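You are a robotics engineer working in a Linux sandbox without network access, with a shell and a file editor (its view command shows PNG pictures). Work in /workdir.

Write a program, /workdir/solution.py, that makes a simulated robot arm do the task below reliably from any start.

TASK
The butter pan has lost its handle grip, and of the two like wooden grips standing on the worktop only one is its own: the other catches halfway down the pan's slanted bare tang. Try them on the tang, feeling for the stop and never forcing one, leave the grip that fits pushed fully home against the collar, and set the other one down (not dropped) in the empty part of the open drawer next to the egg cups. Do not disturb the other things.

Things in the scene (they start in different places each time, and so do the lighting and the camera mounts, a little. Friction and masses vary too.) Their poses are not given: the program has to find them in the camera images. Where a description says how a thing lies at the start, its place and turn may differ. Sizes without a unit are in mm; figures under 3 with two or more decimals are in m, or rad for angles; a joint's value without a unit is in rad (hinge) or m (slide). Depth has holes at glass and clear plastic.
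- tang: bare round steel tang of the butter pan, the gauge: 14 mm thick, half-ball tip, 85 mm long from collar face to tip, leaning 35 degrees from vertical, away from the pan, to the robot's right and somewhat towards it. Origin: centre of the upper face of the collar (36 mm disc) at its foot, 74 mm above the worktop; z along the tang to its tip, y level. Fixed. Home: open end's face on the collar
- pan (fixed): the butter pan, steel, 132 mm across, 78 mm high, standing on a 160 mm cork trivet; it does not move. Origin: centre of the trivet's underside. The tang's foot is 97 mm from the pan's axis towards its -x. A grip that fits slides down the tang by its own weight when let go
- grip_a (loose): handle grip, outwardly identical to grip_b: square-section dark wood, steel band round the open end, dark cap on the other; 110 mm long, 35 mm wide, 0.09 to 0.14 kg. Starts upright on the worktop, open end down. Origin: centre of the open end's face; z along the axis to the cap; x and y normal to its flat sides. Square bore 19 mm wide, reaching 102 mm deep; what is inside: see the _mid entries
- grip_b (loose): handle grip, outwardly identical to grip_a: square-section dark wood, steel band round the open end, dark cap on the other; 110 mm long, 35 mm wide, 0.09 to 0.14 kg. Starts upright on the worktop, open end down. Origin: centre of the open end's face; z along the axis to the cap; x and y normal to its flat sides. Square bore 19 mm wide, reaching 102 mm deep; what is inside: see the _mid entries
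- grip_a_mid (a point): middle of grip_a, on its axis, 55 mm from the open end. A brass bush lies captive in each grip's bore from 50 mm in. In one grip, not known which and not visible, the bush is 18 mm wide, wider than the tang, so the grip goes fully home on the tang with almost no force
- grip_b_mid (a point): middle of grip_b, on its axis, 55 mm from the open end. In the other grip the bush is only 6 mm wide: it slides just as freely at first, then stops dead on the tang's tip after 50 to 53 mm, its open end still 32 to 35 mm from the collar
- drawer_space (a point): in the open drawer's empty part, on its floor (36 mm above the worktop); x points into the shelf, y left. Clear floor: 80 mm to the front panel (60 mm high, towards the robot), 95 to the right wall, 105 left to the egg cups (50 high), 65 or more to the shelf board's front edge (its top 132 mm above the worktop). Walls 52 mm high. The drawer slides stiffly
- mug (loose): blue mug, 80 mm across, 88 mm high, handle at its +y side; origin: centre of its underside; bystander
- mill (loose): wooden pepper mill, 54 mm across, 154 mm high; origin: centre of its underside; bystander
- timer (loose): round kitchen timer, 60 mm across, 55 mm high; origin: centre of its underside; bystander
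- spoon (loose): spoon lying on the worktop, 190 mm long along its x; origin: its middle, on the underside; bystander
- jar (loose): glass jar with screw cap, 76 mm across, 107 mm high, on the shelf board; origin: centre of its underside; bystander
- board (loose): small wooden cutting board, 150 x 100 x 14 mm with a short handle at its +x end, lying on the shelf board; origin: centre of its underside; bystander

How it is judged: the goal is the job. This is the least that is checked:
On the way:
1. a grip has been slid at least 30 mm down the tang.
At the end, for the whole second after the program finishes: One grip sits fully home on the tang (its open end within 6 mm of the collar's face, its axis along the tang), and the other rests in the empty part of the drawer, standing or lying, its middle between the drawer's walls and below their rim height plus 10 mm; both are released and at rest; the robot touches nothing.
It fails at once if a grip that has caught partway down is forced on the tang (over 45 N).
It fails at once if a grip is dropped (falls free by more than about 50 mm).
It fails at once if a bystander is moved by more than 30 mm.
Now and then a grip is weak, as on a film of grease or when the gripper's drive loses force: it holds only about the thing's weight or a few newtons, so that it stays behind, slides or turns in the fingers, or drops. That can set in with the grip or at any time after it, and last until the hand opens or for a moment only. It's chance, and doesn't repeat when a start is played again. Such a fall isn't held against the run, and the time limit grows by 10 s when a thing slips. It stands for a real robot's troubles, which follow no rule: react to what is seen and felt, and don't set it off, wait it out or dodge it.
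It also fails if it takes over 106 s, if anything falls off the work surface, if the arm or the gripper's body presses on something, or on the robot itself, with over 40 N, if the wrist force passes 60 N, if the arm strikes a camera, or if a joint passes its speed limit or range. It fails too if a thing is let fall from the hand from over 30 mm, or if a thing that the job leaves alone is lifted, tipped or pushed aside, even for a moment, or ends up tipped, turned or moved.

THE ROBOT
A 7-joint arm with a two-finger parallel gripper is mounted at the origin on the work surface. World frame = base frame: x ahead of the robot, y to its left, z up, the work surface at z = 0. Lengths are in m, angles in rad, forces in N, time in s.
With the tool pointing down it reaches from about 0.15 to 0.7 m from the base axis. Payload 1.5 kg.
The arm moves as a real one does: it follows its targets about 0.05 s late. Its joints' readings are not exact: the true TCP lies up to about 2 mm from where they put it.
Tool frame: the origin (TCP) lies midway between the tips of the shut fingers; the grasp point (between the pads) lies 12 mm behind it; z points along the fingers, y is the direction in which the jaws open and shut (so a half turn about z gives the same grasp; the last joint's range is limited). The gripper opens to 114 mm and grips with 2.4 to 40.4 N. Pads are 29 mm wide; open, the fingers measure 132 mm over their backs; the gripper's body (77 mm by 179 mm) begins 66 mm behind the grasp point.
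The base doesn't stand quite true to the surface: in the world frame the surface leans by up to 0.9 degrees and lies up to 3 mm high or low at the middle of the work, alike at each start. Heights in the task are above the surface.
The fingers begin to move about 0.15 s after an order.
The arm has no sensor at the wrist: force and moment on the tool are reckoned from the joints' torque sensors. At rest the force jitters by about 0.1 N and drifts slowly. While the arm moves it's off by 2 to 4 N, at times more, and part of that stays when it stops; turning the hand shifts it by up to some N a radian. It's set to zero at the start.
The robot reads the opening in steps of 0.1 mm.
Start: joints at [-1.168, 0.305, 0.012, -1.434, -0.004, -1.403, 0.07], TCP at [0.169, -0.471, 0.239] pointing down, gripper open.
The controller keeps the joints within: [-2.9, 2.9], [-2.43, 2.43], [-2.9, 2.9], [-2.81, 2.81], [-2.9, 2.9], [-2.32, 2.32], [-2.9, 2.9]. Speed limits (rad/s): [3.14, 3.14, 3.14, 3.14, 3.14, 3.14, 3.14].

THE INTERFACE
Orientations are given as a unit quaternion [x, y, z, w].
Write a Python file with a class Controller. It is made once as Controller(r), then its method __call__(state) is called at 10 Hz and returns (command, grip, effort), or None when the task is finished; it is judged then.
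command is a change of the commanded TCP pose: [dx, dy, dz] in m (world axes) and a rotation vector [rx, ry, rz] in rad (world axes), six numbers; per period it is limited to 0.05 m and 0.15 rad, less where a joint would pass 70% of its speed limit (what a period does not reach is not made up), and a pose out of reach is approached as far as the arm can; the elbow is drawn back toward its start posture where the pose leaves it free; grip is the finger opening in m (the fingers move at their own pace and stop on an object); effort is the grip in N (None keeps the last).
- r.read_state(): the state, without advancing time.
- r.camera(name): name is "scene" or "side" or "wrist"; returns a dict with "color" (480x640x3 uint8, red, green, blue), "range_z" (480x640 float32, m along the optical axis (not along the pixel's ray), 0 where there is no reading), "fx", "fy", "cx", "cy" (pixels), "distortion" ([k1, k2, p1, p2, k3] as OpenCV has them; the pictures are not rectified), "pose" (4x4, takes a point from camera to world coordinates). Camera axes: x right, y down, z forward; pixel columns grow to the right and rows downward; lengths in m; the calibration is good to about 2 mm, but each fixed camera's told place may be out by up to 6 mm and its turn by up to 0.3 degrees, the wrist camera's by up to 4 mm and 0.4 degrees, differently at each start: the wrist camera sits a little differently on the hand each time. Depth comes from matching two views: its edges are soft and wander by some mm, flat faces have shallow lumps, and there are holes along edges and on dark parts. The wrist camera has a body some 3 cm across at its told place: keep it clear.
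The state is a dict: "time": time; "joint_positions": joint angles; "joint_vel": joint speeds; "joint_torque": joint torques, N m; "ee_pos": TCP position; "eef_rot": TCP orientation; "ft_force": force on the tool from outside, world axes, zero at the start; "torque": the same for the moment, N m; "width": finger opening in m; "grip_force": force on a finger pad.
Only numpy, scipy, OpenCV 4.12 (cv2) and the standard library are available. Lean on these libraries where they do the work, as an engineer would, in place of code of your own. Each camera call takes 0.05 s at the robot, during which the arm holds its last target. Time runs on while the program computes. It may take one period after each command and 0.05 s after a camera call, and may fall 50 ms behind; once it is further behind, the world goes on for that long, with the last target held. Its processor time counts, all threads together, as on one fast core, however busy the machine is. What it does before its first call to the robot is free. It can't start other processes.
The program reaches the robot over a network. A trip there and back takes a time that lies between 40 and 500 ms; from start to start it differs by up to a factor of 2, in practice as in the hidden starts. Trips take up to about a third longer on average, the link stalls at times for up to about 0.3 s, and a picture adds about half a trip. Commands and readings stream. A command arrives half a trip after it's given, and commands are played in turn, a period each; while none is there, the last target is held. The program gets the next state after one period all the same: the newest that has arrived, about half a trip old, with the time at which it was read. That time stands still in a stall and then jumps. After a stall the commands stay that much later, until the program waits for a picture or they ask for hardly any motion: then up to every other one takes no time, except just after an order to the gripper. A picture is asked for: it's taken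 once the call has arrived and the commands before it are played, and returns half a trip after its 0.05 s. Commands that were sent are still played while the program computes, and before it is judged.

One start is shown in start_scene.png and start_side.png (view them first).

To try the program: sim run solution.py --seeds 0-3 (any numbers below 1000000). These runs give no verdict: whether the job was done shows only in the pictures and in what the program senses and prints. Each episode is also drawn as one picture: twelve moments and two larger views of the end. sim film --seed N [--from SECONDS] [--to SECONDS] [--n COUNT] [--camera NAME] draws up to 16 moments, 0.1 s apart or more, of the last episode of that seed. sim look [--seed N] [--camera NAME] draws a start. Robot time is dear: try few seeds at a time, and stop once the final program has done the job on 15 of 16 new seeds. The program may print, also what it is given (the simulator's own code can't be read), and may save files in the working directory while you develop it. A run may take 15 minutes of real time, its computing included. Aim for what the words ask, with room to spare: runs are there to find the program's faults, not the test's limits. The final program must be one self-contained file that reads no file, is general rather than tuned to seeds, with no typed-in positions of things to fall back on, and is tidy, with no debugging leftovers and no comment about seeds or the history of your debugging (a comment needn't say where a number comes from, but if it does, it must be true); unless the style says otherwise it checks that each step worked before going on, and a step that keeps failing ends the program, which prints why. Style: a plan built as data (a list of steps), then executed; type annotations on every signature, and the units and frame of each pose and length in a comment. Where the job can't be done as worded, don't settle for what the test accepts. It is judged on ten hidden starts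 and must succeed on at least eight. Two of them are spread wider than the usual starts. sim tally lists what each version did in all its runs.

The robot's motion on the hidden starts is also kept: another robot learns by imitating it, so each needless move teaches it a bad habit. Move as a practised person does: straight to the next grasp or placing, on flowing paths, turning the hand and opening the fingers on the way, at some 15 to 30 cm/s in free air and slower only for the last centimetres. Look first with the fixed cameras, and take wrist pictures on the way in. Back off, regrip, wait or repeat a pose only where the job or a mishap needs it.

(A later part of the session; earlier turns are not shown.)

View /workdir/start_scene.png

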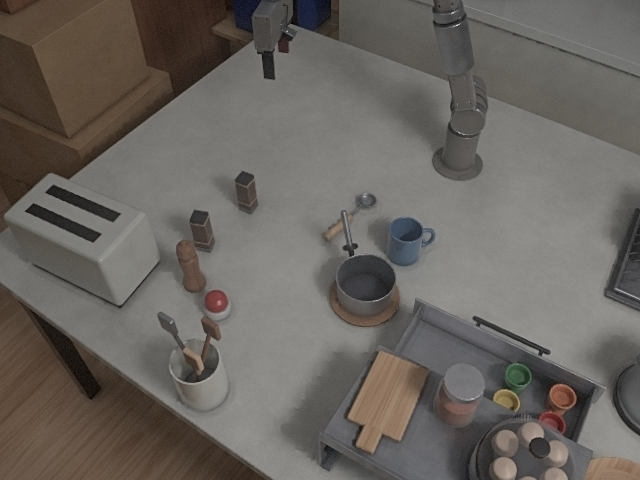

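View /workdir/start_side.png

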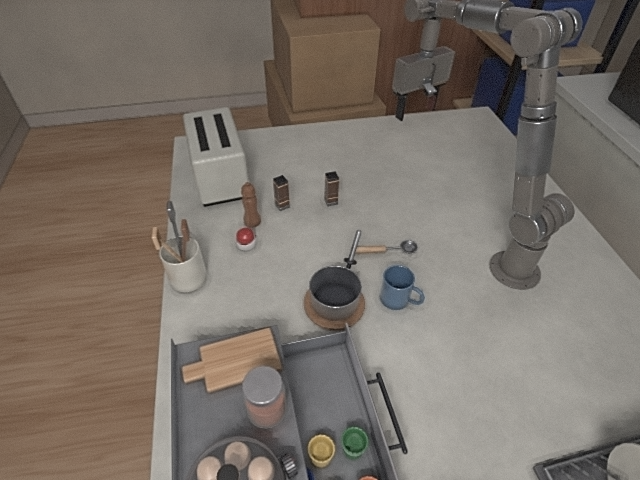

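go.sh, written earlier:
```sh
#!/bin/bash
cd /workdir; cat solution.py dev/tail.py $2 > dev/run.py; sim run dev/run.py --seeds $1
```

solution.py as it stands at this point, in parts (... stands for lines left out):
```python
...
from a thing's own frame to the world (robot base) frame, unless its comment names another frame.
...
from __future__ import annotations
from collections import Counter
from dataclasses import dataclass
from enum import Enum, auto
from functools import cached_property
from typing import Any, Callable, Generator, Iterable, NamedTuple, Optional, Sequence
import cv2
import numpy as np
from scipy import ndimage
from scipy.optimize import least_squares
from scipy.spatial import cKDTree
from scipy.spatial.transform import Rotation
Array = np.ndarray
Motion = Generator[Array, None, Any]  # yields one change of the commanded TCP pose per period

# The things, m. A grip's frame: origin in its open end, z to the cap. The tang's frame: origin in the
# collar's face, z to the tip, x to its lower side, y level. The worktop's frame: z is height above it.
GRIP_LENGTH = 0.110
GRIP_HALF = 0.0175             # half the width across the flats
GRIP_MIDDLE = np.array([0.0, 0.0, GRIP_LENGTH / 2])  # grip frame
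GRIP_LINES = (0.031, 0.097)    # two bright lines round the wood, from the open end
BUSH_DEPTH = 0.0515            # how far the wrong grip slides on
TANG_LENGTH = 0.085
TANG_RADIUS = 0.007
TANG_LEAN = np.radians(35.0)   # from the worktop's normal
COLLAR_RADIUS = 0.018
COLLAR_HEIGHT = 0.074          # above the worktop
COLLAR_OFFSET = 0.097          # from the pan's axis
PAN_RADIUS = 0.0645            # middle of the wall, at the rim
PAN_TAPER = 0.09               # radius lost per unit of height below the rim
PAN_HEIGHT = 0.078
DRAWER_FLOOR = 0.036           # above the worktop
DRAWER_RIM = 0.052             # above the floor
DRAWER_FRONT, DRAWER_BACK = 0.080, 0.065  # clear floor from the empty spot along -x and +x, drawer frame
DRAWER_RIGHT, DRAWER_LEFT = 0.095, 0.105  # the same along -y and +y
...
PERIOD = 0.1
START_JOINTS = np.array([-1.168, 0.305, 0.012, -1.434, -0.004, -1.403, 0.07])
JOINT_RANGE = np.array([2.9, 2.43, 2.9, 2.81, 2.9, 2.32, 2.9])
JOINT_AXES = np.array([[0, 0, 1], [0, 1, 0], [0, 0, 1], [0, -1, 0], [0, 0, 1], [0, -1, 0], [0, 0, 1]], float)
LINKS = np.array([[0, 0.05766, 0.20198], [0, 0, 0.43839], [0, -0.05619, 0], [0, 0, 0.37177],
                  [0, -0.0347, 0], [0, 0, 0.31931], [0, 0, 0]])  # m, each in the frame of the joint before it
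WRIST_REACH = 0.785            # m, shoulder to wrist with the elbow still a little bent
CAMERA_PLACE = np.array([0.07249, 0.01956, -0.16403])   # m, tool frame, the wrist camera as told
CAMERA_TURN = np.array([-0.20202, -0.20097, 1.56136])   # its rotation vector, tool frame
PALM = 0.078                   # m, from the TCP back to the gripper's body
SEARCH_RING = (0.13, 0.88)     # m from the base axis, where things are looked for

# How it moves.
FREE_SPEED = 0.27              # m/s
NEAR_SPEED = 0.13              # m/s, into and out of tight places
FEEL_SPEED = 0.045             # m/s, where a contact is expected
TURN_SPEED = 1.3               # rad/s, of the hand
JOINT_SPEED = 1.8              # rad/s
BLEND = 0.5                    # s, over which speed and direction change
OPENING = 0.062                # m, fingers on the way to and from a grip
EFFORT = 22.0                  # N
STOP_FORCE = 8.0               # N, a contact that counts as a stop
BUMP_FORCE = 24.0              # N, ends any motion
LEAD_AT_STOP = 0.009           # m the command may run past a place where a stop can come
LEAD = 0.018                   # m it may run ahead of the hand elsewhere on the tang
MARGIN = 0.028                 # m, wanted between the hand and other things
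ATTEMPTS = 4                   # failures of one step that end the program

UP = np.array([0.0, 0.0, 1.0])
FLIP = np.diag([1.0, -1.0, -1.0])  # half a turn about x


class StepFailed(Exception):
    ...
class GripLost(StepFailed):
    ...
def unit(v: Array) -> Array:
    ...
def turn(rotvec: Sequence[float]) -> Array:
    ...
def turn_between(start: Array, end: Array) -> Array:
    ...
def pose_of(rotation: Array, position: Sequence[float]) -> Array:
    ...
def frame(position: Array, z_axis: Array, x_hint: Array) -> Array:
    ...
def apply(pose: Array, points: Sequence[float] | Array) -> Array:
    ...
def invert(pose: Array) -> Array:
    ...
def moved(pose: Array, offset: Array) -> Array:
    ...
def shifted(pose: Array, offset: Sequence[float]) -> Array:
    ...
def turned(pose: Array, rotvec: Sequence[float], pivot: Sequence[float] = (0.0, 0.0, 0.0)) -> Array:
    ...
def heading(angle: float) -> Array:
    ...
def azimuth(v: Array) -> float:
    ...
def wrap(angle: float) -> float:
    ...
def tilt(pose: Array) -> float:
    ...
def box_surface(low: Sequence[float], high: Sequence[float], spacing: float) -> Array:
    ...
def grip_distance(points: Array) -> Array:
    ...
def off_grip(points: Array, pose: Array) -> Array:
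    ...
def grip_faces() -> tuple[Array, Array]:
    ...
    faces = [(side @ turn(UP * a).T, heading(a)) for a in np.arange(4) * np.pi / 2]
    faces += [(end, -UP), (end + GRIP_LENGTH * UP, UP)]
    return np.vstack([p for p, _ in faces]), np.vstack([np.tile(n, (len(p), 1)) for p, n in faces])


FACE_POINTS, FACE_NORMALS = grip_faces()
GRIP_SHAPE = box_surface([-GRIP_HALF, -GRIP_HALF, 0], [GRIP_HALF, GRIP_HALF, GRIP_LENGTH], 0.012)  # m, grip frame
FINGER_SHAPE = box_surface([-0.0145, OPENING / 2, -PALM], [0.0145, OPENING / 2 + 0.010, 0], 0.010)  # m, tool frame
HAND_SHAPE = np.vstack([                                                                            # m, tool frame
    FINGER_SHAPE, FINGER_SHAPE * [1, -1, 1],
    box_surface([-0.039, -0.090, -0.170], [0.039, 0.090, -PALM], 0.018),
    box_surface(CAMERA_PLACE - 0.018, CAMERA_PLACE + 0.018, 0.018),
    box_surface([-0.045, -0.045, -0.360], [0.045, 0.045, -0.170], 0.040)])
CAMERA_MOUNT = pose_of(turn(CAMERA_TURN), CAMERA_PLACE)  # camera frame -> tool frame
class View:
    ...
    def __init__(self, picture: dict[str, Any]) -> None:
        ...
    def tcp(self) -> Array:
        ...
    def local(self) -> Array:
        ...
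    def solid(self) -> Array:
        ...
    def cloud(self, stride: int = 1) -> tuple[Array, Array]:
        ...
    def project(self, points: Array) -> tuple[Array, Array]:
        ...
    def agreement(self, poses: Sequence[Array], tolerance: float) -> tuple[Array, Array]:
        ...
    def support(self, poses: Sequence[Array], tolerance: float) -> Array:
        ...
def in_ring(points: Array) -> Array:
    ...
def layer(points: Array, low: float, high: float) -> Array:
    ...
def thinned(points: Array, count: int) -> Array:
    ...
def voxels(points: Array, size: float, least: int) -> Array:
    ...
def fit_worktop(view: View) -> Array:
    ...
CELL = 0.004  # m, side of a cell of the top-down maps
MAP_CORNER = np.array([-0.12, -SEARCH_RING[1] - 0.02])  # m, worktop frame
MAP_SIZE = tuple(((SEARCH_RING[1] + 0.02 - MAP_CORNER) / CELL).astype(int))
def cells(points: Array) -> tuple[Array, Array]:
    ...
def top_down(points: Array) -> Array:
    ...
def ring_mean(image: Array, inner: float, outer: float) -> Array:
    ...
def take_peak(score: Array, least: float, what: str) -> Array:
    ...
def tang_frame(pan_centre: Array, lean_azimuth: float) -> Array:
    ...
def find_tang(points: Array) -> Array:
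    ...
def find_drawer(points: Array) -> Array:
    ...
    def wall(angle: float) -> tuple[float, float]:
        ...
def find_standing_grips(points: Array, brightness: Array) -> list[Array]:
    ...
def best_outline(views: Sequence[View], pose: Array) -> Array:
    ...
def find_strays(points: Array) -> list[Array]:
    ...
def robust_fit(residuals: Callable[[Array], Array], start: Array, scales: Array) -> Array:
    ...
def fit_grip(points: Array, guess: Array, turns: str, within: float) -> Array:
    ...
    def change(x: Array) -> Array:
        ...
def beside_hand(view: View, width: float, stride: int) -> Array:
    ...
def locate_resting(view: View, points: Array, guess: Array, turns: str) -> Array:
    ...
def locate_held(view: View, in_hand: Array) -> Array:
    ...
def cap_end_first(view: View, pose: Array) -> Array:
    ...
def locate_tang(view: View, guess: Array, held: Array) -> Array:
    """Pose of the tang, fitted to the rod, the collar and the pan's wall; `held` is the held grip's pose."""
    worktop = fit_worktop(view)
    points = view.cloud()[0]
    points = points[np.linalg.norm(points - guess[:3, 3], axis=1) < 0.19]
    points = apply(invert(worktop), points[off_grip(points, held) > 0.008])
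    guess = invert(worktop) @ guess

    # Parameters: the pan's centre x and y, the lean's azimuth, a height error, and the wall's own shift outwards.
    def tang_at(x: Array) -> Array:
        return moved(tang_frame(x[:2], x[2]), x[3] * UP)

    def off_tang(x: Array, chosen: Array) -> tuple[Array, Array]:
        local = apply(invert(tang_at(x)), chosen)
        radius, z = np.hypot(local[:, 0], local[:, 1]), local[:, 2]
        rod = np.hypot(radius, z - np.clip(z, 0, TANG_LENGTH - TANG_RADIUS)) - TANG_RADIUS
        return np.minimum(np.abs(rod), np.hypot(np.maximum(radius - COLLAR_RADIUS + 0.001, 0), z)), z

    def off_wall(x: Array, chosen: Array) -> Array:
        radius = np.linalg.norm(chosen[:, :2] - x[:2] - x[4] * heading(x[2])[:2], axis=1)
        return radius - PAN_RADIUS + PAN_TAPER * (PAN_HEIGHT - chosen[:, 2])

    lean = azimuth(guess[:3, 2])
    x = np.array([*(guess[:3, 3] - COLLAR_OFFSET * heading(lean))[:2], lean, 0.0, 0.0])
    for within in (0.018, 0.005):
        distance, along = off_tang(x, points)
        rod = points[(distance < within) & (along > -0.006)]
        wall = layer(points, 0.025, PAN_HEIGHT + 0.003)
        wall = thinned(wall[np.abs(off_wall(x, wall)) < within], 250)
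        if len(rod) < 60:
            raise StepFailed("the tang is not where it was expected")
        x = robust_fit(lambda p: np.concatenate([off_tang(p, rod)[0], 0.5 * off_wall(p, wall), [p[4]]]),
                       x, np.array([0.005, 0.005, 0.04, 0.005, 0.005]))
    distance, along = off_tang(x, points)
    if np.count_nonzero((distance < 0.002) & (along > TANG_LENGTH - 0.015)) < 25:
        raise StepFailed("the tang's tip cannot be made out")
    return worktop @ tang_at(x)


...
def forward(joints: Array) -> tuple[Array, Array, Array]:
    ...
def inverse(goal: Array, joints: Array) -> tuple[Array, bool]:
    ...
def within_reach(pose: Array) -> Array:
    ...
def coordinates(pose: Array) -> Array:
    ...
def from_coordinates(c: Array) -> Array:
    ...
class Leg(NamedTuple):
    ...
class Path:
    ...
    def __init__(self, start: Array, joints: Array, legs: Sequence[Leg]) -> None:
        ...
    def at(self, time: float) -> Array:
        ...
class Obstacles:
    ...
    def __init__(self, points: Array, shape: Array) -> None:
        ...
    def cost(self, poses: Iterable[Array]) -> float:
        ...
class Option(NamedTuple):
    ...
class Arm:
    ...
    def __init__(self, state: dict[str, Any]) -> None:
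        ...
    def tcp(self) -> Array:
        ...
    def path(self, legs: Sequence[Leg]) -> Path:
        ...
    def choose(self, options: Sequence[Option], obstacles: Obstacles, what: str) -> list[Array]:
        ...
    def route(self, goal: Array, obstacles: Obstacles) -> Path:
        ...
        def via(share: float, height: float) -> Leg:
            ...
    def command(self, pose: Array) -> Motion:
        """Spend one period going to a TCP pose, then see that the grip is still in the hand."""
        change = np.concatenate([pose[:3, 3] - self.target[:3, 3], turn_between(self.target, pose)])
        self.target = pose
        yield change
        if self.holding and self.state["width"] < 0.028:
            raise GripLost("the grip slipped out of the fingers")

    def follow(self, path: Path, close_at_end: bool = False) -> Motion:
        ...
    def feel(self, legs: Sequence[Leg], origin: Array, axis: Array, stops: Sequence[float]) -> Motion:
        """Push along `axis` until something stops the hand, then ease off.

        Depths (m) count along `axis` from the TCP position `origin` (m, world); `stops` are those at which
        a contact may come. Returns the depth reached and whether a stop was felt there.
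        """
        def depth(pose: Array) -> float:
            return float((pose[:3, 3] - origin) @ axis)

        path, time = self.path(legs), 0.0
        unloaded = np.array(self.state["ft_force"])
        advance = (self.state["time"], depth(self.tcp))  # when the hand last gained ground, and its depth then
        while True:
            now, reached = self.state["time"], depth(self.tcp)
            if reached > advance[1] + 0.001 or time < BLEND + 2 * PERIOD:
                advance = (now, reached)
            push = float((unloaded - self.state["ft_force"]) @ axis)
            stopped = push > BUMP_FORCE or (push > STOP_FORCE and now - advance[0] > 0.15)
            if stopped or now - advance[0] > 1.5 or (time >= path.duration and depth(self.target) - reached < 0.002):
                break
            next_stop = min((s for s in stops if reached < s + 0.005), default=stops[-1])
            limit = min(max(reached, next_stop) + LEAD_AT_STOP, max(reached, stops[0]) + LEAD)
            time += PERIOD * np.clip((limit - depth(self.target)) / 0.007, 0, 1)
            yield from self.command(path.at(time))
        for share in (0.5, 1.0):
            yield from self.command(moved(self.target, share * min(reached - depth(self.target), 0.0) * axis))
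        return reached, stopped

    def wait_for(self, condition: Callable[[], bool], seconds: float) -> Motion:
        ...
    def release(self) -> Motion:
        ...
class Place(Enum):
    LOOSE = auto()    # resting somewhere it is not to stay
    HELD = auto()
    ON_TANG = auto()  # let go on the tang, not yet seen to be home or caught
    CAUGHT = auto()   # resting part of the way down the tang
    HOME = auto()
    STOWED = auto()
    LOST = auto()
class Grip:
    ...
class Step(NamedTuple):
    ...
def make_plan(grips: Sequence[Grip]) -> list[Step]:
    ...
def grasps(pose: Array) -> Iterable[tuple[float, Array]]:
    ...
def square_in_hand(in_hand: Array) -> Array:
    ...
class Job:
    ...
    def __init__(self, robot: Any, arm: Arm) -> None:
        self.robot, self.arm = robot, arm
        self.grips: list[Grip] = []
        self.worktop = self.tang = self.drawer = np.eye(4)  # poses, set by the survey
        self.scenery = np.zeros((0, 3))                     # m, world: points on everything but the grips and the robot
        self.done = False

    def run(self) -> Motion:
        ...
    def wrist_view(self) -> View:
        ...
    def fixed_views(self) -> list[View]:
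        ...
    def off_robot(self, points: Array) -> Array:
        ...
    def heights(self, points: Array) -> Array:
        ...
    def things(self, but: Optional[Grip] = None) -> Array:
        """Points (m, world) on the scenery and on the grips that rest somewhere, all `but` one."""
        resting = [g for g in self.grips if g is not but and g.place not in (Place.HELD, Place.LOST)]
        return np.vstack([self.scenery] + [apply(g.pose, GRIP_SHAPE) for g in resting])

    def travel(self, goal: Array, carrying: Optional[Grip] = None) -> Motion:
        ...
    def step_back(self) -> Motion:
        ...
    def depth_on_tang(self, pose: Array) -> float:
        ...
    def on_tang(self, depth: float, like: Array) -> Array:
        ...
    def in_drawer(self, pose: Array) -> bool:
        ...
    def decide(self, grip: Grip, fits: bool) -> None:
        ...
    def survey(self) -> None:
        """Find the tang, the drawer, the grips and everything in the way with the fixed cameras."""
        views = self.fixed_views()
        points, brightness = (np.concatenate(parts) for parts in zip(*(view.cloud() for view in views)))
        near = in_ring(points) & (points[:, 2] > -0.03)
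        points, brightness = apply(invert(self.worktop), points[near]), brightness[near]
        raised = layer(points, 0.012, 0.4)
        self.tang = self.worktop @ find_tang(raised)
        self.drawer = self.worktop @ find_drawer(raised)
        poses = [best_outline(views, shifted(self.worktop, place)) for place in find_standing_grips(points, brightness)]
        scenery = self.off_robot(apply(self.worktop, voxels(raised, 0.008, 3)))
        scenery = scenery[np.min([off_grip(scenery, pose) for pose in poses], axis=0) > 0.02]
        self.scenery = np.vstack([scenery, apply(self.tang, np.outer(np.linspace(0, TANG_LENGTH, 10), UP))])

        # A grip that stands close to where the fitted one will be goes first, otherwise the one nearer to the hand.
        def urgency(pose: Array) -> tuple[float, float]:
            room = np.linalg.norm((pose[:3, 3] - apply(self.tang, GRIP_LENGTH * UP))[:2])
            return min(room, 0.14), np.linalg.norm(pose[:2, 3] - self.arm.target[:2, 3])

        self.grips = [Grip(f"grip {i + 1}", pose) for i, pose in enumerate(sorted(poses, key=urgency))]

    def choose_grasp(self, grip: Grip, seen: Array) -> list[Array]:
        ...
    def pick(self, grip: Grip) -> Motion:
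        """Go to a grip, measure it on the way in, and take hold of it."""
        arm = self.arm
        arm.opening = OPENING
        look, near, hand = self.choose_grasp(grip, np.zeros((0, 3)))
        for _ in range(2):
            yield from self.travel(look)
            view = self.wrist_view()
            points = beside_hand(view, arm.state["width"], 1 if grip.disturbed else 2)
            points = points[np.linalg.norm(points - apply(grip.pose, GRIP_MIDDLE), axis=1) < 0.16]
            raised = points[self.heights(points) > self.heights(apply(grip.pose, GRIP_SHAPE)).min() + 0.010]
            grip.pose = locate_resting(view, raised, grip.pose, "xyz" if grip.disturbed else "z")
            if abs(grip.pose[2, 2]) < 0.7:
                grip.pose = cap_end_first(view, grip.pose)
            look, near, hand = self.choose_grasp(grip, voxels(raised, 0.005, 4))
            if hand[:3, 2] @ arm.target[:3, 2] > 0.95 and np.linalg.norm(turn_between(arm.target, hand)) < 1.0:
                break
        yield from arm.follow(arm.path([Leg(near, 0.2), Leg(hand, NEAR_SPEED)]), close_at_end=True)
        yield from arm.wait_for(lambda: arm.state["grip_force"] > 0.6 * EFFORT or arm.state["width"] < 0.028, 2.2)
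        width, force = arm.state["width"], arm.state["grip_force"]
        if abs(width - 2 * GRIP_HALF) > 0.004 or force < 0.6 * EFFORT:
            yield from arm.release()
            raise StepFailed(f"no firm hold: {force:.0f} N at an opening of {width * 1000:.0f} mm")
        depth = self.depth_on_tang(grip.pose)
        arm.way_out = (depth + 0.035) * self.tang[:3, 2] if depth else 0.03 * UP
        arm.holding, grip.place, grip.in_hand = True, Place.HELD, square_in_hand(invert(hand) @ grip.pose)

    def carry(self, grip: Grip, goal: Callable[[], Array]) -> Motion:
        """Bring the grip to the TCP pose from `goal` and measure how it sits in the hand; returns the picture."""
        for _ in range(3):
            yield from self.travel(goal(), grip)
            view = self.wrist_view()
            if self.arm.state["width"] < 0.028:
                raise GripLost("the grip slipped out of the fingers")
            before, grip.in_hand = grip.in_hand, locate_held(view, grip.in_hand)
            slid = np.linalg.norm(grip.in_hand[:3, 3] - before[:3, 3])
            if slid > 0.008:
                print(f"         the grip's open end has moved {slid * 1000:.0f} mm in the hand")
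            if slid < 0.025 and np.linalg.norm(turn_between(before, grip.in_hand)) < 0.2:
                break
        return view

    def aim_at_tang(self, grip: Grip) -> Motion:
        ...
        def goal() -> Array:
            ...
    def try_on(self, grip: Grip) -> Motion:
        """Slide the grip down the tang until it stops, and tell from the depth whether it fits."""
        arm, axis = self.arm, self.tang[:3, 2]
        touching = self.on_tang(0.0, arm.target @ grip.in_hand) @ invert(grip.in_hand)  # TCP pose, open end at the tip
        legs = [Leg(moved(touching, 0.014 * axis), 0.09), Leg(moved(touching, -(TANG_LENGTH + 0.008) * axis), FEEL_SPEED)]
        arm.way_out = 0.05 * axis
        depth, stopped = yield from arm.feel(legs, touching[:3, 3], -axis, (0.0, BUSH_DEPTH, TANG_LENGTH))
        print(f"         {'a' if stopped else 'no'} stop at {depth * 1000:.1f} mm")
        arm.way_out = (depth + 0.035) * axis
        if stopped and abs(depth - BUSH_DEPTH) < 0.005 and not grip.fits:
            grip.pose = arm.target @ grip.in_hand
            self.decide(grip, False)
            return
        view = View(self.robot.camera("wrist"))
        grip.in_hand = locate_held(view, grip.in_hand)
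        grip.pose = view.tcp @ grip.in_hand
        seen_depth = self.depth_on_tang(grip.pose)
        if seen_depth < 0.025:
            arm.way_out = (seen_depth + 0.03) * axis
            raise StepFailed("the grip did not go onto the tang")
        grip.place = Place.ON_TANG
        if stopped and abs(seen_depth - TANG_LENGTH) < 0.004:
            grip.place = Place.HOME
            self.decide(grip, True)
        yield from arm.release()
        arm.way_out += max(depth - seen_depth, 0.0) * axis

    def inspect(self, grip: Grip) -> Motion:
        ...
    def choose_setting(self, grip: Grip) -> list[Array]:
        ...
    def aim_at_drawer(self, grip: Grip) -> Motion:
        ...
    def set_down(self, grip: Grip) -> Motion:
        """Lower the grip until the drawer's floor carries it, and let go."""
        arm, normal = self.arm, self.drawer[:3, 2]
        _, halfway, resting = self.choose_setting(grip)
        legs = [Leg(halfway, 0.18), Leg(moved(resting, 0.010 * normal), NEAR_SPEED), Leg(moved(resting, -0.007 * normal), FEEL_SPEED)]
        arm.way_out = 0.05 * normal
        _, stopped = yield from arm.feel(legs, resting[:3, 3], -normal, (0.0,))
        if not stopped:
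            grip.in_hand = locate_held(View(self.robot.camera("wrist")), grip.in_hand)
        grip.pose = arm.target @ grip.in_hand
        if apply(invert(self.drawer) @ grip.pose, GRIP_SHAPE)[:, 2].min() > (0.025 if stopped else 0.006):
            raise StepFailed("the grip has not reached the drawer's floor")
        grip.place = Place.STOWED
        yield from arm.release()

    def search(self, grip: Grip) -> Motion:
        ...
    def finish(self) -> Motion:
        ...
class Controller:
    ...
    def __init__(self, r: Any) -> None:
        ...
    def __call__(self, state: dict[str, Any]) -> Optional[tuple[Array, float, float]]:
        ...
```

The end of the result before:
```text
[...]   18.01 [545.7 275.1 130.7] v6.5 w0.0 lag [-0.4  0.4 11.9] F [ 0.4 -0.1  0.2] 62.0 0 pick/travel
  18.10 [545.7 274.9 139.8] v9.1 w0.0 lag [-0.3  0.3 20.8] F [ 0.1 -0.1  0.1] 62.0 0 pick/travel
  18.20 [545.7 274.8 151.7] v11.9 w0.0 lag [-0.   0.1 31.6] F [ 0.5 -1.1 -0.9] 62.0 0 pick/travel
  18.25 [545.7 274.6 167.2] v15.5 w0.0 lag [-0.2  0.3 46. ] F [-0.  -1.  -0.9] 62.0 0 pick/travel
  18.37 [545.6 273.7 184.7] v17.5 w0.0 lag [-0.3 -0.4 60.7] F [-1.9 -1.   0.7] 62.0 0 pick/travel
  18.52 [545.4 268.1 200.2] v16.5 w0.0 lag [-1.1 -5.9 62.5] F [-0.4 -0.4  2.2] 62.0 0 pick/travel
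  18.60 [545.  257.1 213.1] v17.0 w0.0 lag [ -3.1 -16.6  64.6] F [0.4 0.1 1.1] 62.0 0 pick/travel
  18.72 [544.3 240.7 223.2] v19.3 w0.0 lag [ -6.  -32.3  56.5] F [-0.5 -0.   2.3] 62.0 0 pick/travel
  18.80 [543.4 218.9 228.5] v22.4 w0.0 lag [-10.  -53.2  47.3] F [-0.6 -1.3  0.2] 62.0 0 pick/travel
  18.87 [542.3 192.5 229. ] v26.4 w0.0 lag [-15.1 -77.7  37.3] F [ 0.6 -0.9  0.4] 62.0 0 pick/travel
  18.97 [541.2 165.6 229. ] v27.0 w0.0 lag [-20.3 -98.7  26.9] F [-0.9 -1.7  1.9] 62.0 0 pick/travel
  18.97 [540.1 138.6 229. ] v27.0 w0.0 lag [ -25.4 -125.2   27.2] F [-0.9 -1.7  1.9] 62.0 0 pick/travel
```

```bash
cd /workdir; cat > dev/ed.py <<'E'
def edit(pairs,fn='/workdir/solution.py'):
    s=open(fn).read()
    for a,b in pairs:
        assert s.count(a)==1,(s.count(a),a)
        s=s.replace(a,b)
    open(fn,'w').write(s)
E
cat > dev/e1.py <<'E'
from ed import edit
edit([
("BUSH_DEPTH = 0.0515            # how far","BUSH_DEPTH = 0.052             # how far"),
("EFFORT = 22.0 ","EFFORT = 30.0 "),
("FEEL_SPEED = 0.045 ","FEEL_SPEED = 0.040 "),
("LEAD_AT_STOP = 0.009 ","LEAD_AT_STOP = 0.011 "),
("LEAD = 0.018                   # m it may run ahead of the hand elsewhere on the tang\n",
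 "LEAD = 0.024                   # m it may run ahead of the hand elsewhere on the tang\nEASING = 3.0                   # 1/s, speed allowed per m that is left of that lead\n"),
("""            next_stop = min((s for s in stops if reached < s + 0.005), default=stops[-1])
            limit = min(max(reached, next_stop) + LEAD_AT_STOP, max(reached, stops[0]) + LEAD)
            time += PERIOD * np.clip((limit - depth(self.target)) / 0.007, 0, 1)
""","""            next_stop = min((s for s in stops if reached < s + 0.003), default=stops[-1])
            limit = min(max(reached, next_stop) + LEAD_AT_STOP, max(reached, stops[0]) + LEAD)
            allowed = EASING * PERIOD * max(limit - depth(self.target), 0.0)
            pace = min(1.0, pace + 0.15, allowed / max(depth(path.at(time + PERIOD)) - depth(self.target), 1e-6))
            time += PERIOD * pace
"""),
("path, time = self.path(legs), 0.0\n","path, time, pace = self.path(legs), 0.0, 1.0\n"),
("(TANG_LENGTH + 0.008) * axis","(TANG_LENGTH + 0.012) * axis"),
("moved(resting, -0.007 * normal)","moved(resting, -0.012 * normal)"),
("if stopped and abs(depth - BUSH_DEPTH) < 0.005 and","if stopped and -0.005 < depth - BUSH_DEPTH < 0.008 and"),
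("""        if self.holding and self.state["width"] < 0.028:
            raise GripLost("the grip slipped out of the fingers")

    def follow""","""        if self.holding and self.state["width"] < EMPTY:
            for braking in (0.6 * change, 0.25 * change):
                self.target = pose_of(turn(braking[3:]) @ self.target[:3, :3], self.target[:3, 3] + braking[:3])
                yield braking
            raise GripLost("the grip slipped out of the fingers")

    def follow"""),
("""            if self.arm.state["width"] < 0.028:""","""            if self.arm.state["width"] < EMPTY:"""),
("""arm.state["width"] < 0.028, 2.2""","""arm.state["width"] < EMPTY, 2.2"""),
("EFFORT = 30.0 ","EMPTY = 0.028                  # m, fingers any closer hold no grip\nEFFORT = 30.0 "),
("""    for within in (0.018, 0.005):
""","""    rough_tip = apply(tang_at(x), TANG_LENGTH * UP)
    tip = layer(points, rough_tip[2] - 0.008, rough_tip[2] + 0.008)
    tip = tip[np.linalg.norm(tip - rough_tip, axis=1) < 0.035]
    if len(tip) >= 20:
        x[:2] += (np.median(tip, axis=0) - rough_tip)[:2]
    for within in (0.015, 0.005):
"""),
("""        scenery = scenery[np.min([off_grip(scenery, pose) for pose in poses], axis=0) > 0.02]
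        self.scenery = np.vstack([scenery, apply(self.tang, np.outer(np.linspace(0, TANG_LENGTH, 10), UP))])
""","""        off_grips = np.min([off_grip(scenery, pose) for pose in poses], axis=0)
        self.scenery = scenery[(off_grips > 0.02) & (off_grip(scenery, self.tang) > 0.003)]
"""),
("""        return np.vstack([self.scenery] + [apply(g.pose, GRIP_SHAPE) for g in resting])
""","""        return np.vstack([self.scenery, apply(self.tang, TANG_SHAPE)] + [apply(g.pose, GRIP_SHAPE) for g in resting])

    def level(self, points: Array) -> None:
        \"\"\"Raise or lower the whole scene to the worktop among a wrist picture's points (m, world), if it is off.\"\"\"
        heights = self.heights(points)
        heights = heights[np.abs(heights) < 0.016]
        if len(heights) > 2000 and abs(np.median(heights)) > 0.002:
            offset = np.median(heights) * UP
            self.scenery = self.scenery + offset
            self.worktop, self.tang, self.drawer = (moved(pose, offset) for pose in (self.worktop, self.tang, self.drawer))
            for grip in self.grips:
                grip.pose = moved(grip.pose, offset)
"""),
("\"\"\"Points (m, world) on the scenery and on the grips that","\"\"\"Points (m, world) on the scenery, the tang and the grips that"),
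("points on everything but the grips and the robot","points on all but the grips, tang and robot"),
("FINGER_SHAPE = box","TANG_SHAPE = np.vstack([box_surface([-0.005, -0.005, 0], [0.005, 0.005, TANG_LENGTH], 0.010),       # m, tang frame\n                        box_surface([-0.014, -0.014, -0.004], [0.014, 0.014, 0], 0.010)])\nFINGER_SHAPE = box"),
("""            raised = points[self.heights(points) >""","""            self.level(points)
            raised = points[self.heights(points) >"""),
])
E
python3 dev/e1.py; rm data/r_*; dev/go.sh 3-10 | grep -v drawn
```

```text
seed 3: ran (26.13 s, 1.48 s of it while the program computed)
  peaks (forces smoothed over 0.04 s; joint_speed as a share of its limit): {'wrist_N': 22.85, 'joint_speed': 0.37}
  printed:
      0.0 s  survey
      0.5 s  pick grip 1
               # locate_resting [ 489.3 -461.1   -2.8] d [-4.7 -7.1 -0.5] rot [-0.  -0.   4.2] sup 1.00
      5.2 s  aim_at_tang grip 1
               # locate_held [-0.8  0.2 70.1] ang -0.3 sup 0.98
               # locate_tang tip [ 426.6 -147.8  144. ] d [ 1.4 -1.9  1.1] az -120.0 was -122.0
      7.6 s  try_on grip 1
             a stop at 85.4 mm
               # locate_held [-0.6 -0.4 70. ] ang -0.2 sup 0.98
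             grip 1 fits
     13.3 s  pick grip 2
               # locate_resting [ 548.4 -240.5   -0.4] d [-5.6 -2.5  0.4] rot [ 0.   0.  -5.1] sup 1.00
     17.6 s  aim_at_drawer grip 2
               # locate_held [ 1.  -0.8 70. ] ang -0.0 sup 0.98
     20.7 s  set_down grip 2
     22.9 s  finish
    done: one grip is home on the tang and the other is in the drawer
    /workdir/data/r_167489761.pkl
seed 4: ran (27.64 s, 1.56 s of it while the program computed)
  peaks (forces smoothed over 0.04 s; joint_speed as a share of its limit): {'wrist_N': 19.9, 'joint_speed': 0.39}
  printed:
      0.0 s  survey
      0.9 s  pick grip 1
               # locate_resting [ 530.1 -336.5   -6.3] d [-3.9 -2.6 -1.7] rot [-0.   0.1 -6.7] sup 1.00
      6.0 s  aim_at_tang grip 1
               # locate_held [ 0.3  0.6 70.4] ang -0.0 sup 1.00
               # locate_tang tip [ 552.4 -214.4  140.4] d [0.  5.8 0.1] az -94.7 was -93.9
      8.1 s  try_on grip 1
             a stop at 85.5 mm
               # locate_held [ 0.3  1.  70.4] ang 0.0 sup 1.00
             grip 1 fits
     14.3 s  pick grip 2
               # locate_resting [ 383.5 -183.3   -5.1] d [-2.5 -1.3 -0.3] rot [-0.   0.  -3.1] sup 1.00
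     18.6 s  aim_at_drawer grip 2
               # locate_held [ 1.   1.1 70. ] ang 0.1 sup 1.00
     21.8 s  set_down grip 2
     24.3 s  finish
    done: one grip is home on the tang and the other is in the drawer
    /workdir/data/r_170185208.pkl
seed 5: ran (35.62 s, 2.14 s of it while the program computed)
  peaks (forces smoothed over 0.04 s; joint_speed as a share of its limit): {'wrist_N': 19.24, 'joint_speed': 0.42}
  printed:
      0.0 s  survey
      0.8 s  pick grip 1
               # locate_resting [ 505.9 -130.7   -2.8] d [-8.1 -8.7 -0.3] rot [-0.  -0.1  5.8] sup 1.00
      6.2 s  aim_at_tang grip 1
               # locate_held [ 0.9  1.6 70. ] ang 0.1 sup 1.00
               # locate_tang tip [ 627.3 -146.1  141.2] d [0.7 0.1 0. ] az -123.4 was -123.7
      8.0 s  try_on grip 1
             a stop at 53.8 mm
             grip 1 catches
     11.8 s  aim_at_drawer grip 1
               # locate_held [ 1.   0.4 70.1] ang 0.2 sup 1.00
     15.6 s  set_down grip 1
     17.9 s  pick grip 2
               # locate_resting [ 478.3 -418.9   -5.8] d [-3.7 -8.9 -0.6] rot [ 0.   0.  -0.7] sup 1.00
     23.7 s  aim_at_tang grip 2
               # locate_held [ 0.1  0.6 69.8] ang -0.1 sup 0.98
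               # locate_tang tip [ 626.3 -146.7  140.4] d [-1.  -0.5 -0.8] az -123.8 was -123.4
     25.9 s  try_on grip 2
             a stop at 85.6 mm
               # locate_held [-0.1  0.2 69.7] ang -0.2 sup 0.98
             grip 2 fits
     32.4 s  finish
    done: one grip is home on the tang and the other is in the drawer
    /workdir/data/r_175329035.pkl
seed 6: ran (29.68 s, 1.38 s of it while the program computed)
  peaks (forces smoothed over 0.04 s; joint_speed as a share of its limit): {'wrist_N': 29.27, 'joint_speed': 0.41}
  printed:
      0.0 s  survey
      0.9 s  pick grip 1
               # locate_resting [ 518.3 -364.1   -1.8] d [ -7.7 -10.1   0.1] rot [ 0.   0.  -0.3] sup 1.00
      5.8 s  aim_at_tang grip 1
               # locate_held [ 0.2  1.2 69.4] ang 0.0 sup 0.98
               # locate_tang tip [ 541.5 -116.7  142.8] d [-7.5 -3.4 -1.2] az -128.6 was -127.8
      8.1 s  try_on grip 1
             a stop at 84.2 mm
               # locate_held [ 0.3  1.2 69.3] ang 0.0 sup 0.98
             grip 1 fits
     14.9 s  pick grip 2
               # locate_resting [ 628.4 -345.1   -1.2] d [ -9.6 -11.1   0. ] rot [-0.2 -0.4 44.4] sup 1.00
     19.7 s  aim_at_drawer grip 2
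               # locate_held [ 1.3  0.9 69.3] ang 0.2 sup 1.00
     23.7 s  set_down grip 2
     26.1 s  finish
    done: one grip is home on the tang and the other is in the drawer
    /workdir/data/r_172466729.pkl
seed 7: ran (30.35 s, 1.33 s of it while the program computed)
  peaks (forces smoothed over 0.04 s; joint_speed as a share of its limit): {'wrist_N': 25.9, 'joint_speed': 0.34}
  printed:
      0.0 s  survey
      1.0 s  pick grip 1
               # locate_resting [ 501.6 -120.2   -0.9] d [-0.4 -2.2 -0.2] rot [ 0.   0.  -2.9] sup 1.00
      6.4 s  aim_at_tang grip 1
               # locate_held [ 0.9  0.2 69.6] ang -0.2 sup 0.97
               # locate_tang tip [ 617.5 -175.9  143. ] d [ 1.3 -1.2  0.6] az -122.4 was -123.6
      8.6 s  try_on grip 1
             a stop at 84.8 mm
               # locate_held [ 0.8 -0.4 69.5] ang -0.2 sup 0.98
             grip 1 fits
     15.2 s  pick grip 2
               # locate_resting [ 497.6 -474.7   -3.8] d [-4.4 -8.7  0.2] rot [ 0.  0. -4.] sup 1.00
     20.0 s  aim_at_drawer grip 2
               # locate_held [ 0.7  0.2 67.9] ang 0.0 sup 0.98
     24.2 s  set_down grip 2
     26.7 s  finish
    done: one grip is home on the tang and the other is in the drawer
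    /workdir/data/r_207299713.pkl
seed 8: ran (29.16 s, 1.14 s of it while the program computed)
  peaks (forces smoothed over 0.04 s; joint_speed as a share of its limit): {'wrist_N': 24.55, 'joint_speed': 0.31}
  printed:
      0.0 s  survey
      0.9 s  pick grip 1
               # locate_resting [ 429.1 -339.1   -3.3] d [-8.9 -1.1 -0. ] rot [-0.  -0.   2.4] sup 1.00
      5.7 s  aim_at_tang grip 1
               # locate_held [ 0.8 -0.5 69.7] ang -0.1 sup 1.00
               # locate_tang tip [ 488.8 -210.3  142.2] d [-5.2  7.9  1. ] az -121.1 was -121.9
      7.5 s  try_on grip 1
             a stop at 84.8 mm
               # locate_held [ 0.7 -0.5 69.6] ang -0.2 sup 0.98
             grip 1 fits
     14.4 s  pick grip 2
               # locate_resting [ 454.9 -417.4   -3.9] d [-7.1  4.6 -0.2] rot [-0.  -0.   1.6] sup 1.00
     18.7 s  aim_at_drawer grip 2
               # locate_held [ 0.6 -1.  71.2] ang -0.2 sup 0.98
     23.3 s  set_down grip 2
     25.6 s  finish
    done: one grip is home on the tang and the other is in the drawer
    /workdir/data/r_216576493.pkl
seed 9: ran (18.27 s, 2.46 s of it while the program computed)
  peaks (forces smoothed over 0.04 s; joint_speed as a share of its limit): {'wrist_N': 1.88, 'joint_speed': 0.49}
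  printed:
      0.0 s  survey
      0.6 s  pick grip 1
               # locate_resting [ 491.4 -247.8   -2.6] d [-6.6 -5.9 -0.1] rot [ 0.   0.  -3.3] sup 0.99
      6.1 s  aim_at_tang grip 1
             failed: the grip slipped out of the fingers
      7.3 s  search grip 1
             found with its middle at [ 0.5 -0.2  0.1] m
      8.0 s  pick grip 1
               # locate_resting [ 491.9 -246.8   -3. ] d [ 5.3 -0.7 -0.5] rot [-0.4 -1.9  5.6] sup 1.00
     12.0 s  aim_at_tang grip 1
               # locate_held [-26.7   1.8  62. ] ang -20.6 sup 1.00
             failed: the tang's tip cannot be made out
     14.7 s  aim_at_tang grip 1
               # locate_held [-26.3   1.7  62.2] ang -20.4 sup 1.00
             failed: the tang's tip cannot be made out
     15.8 s  aim_at_tang grip 1
               # locate_held [-26.1   1.8  62.2] ang -20.2 sup 1.00
             failed: the tang's tip cannot be made out
    giving up: 'aim_at_tang grip 1' failed 4 times, last because the tang's tip cannot be made out
    /workdir/data/r_214671754.pkl
seed 10: ran (29.72 s, 1.4 s of it while the program computed)
  peaks (forces smoothed over 0.04 s; joint_speed as a share of its limit): {'wrist_N': 23.35, 'joint_speed': 0.35}
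  printed:
      0.0 s  survey
      0.8 s  pick grip 1
               # locate_resting [ 536.4 -234.4   -4.9] d [-5.5 -4.4  0.3] rot [ 0.   0.1 -6.2] sup 1.00
      6.3 s  aim_at_tang grip 1
               # locate_held [ 1.1 -2.2 69.5] ang -0.0 sup 0.98
               # locate_tang tip [ 620.1 -135.1  141.9] d [0.4 0.  2.1] az -125.2 was -125.6
      8.3 s  try_on grip 1
             a stop at 84.6 mm
               # locate_held [ 1.  -2.  69.4] ang -0.1 sup 0.98
             grip 1 fits
     15.2 s  pick grip 2
               # locate_resting [ 513.3 -417.5   -6.6] d [-4.7 -3.5  0.9] rot [ 0.   0.  -1.1] sup 1.00
     19.8 s  aim_at_drawer grip 2
               # locate_held [ 1.5 -2.  68.3] ang 0.5 sup 0.98
     23.8 s  set_down grip 2
     26.2 s  finish
    done: one grip is home on the tang and the other is in the drawer
    /workdir/data/r_220404197.pkl
8 run
```

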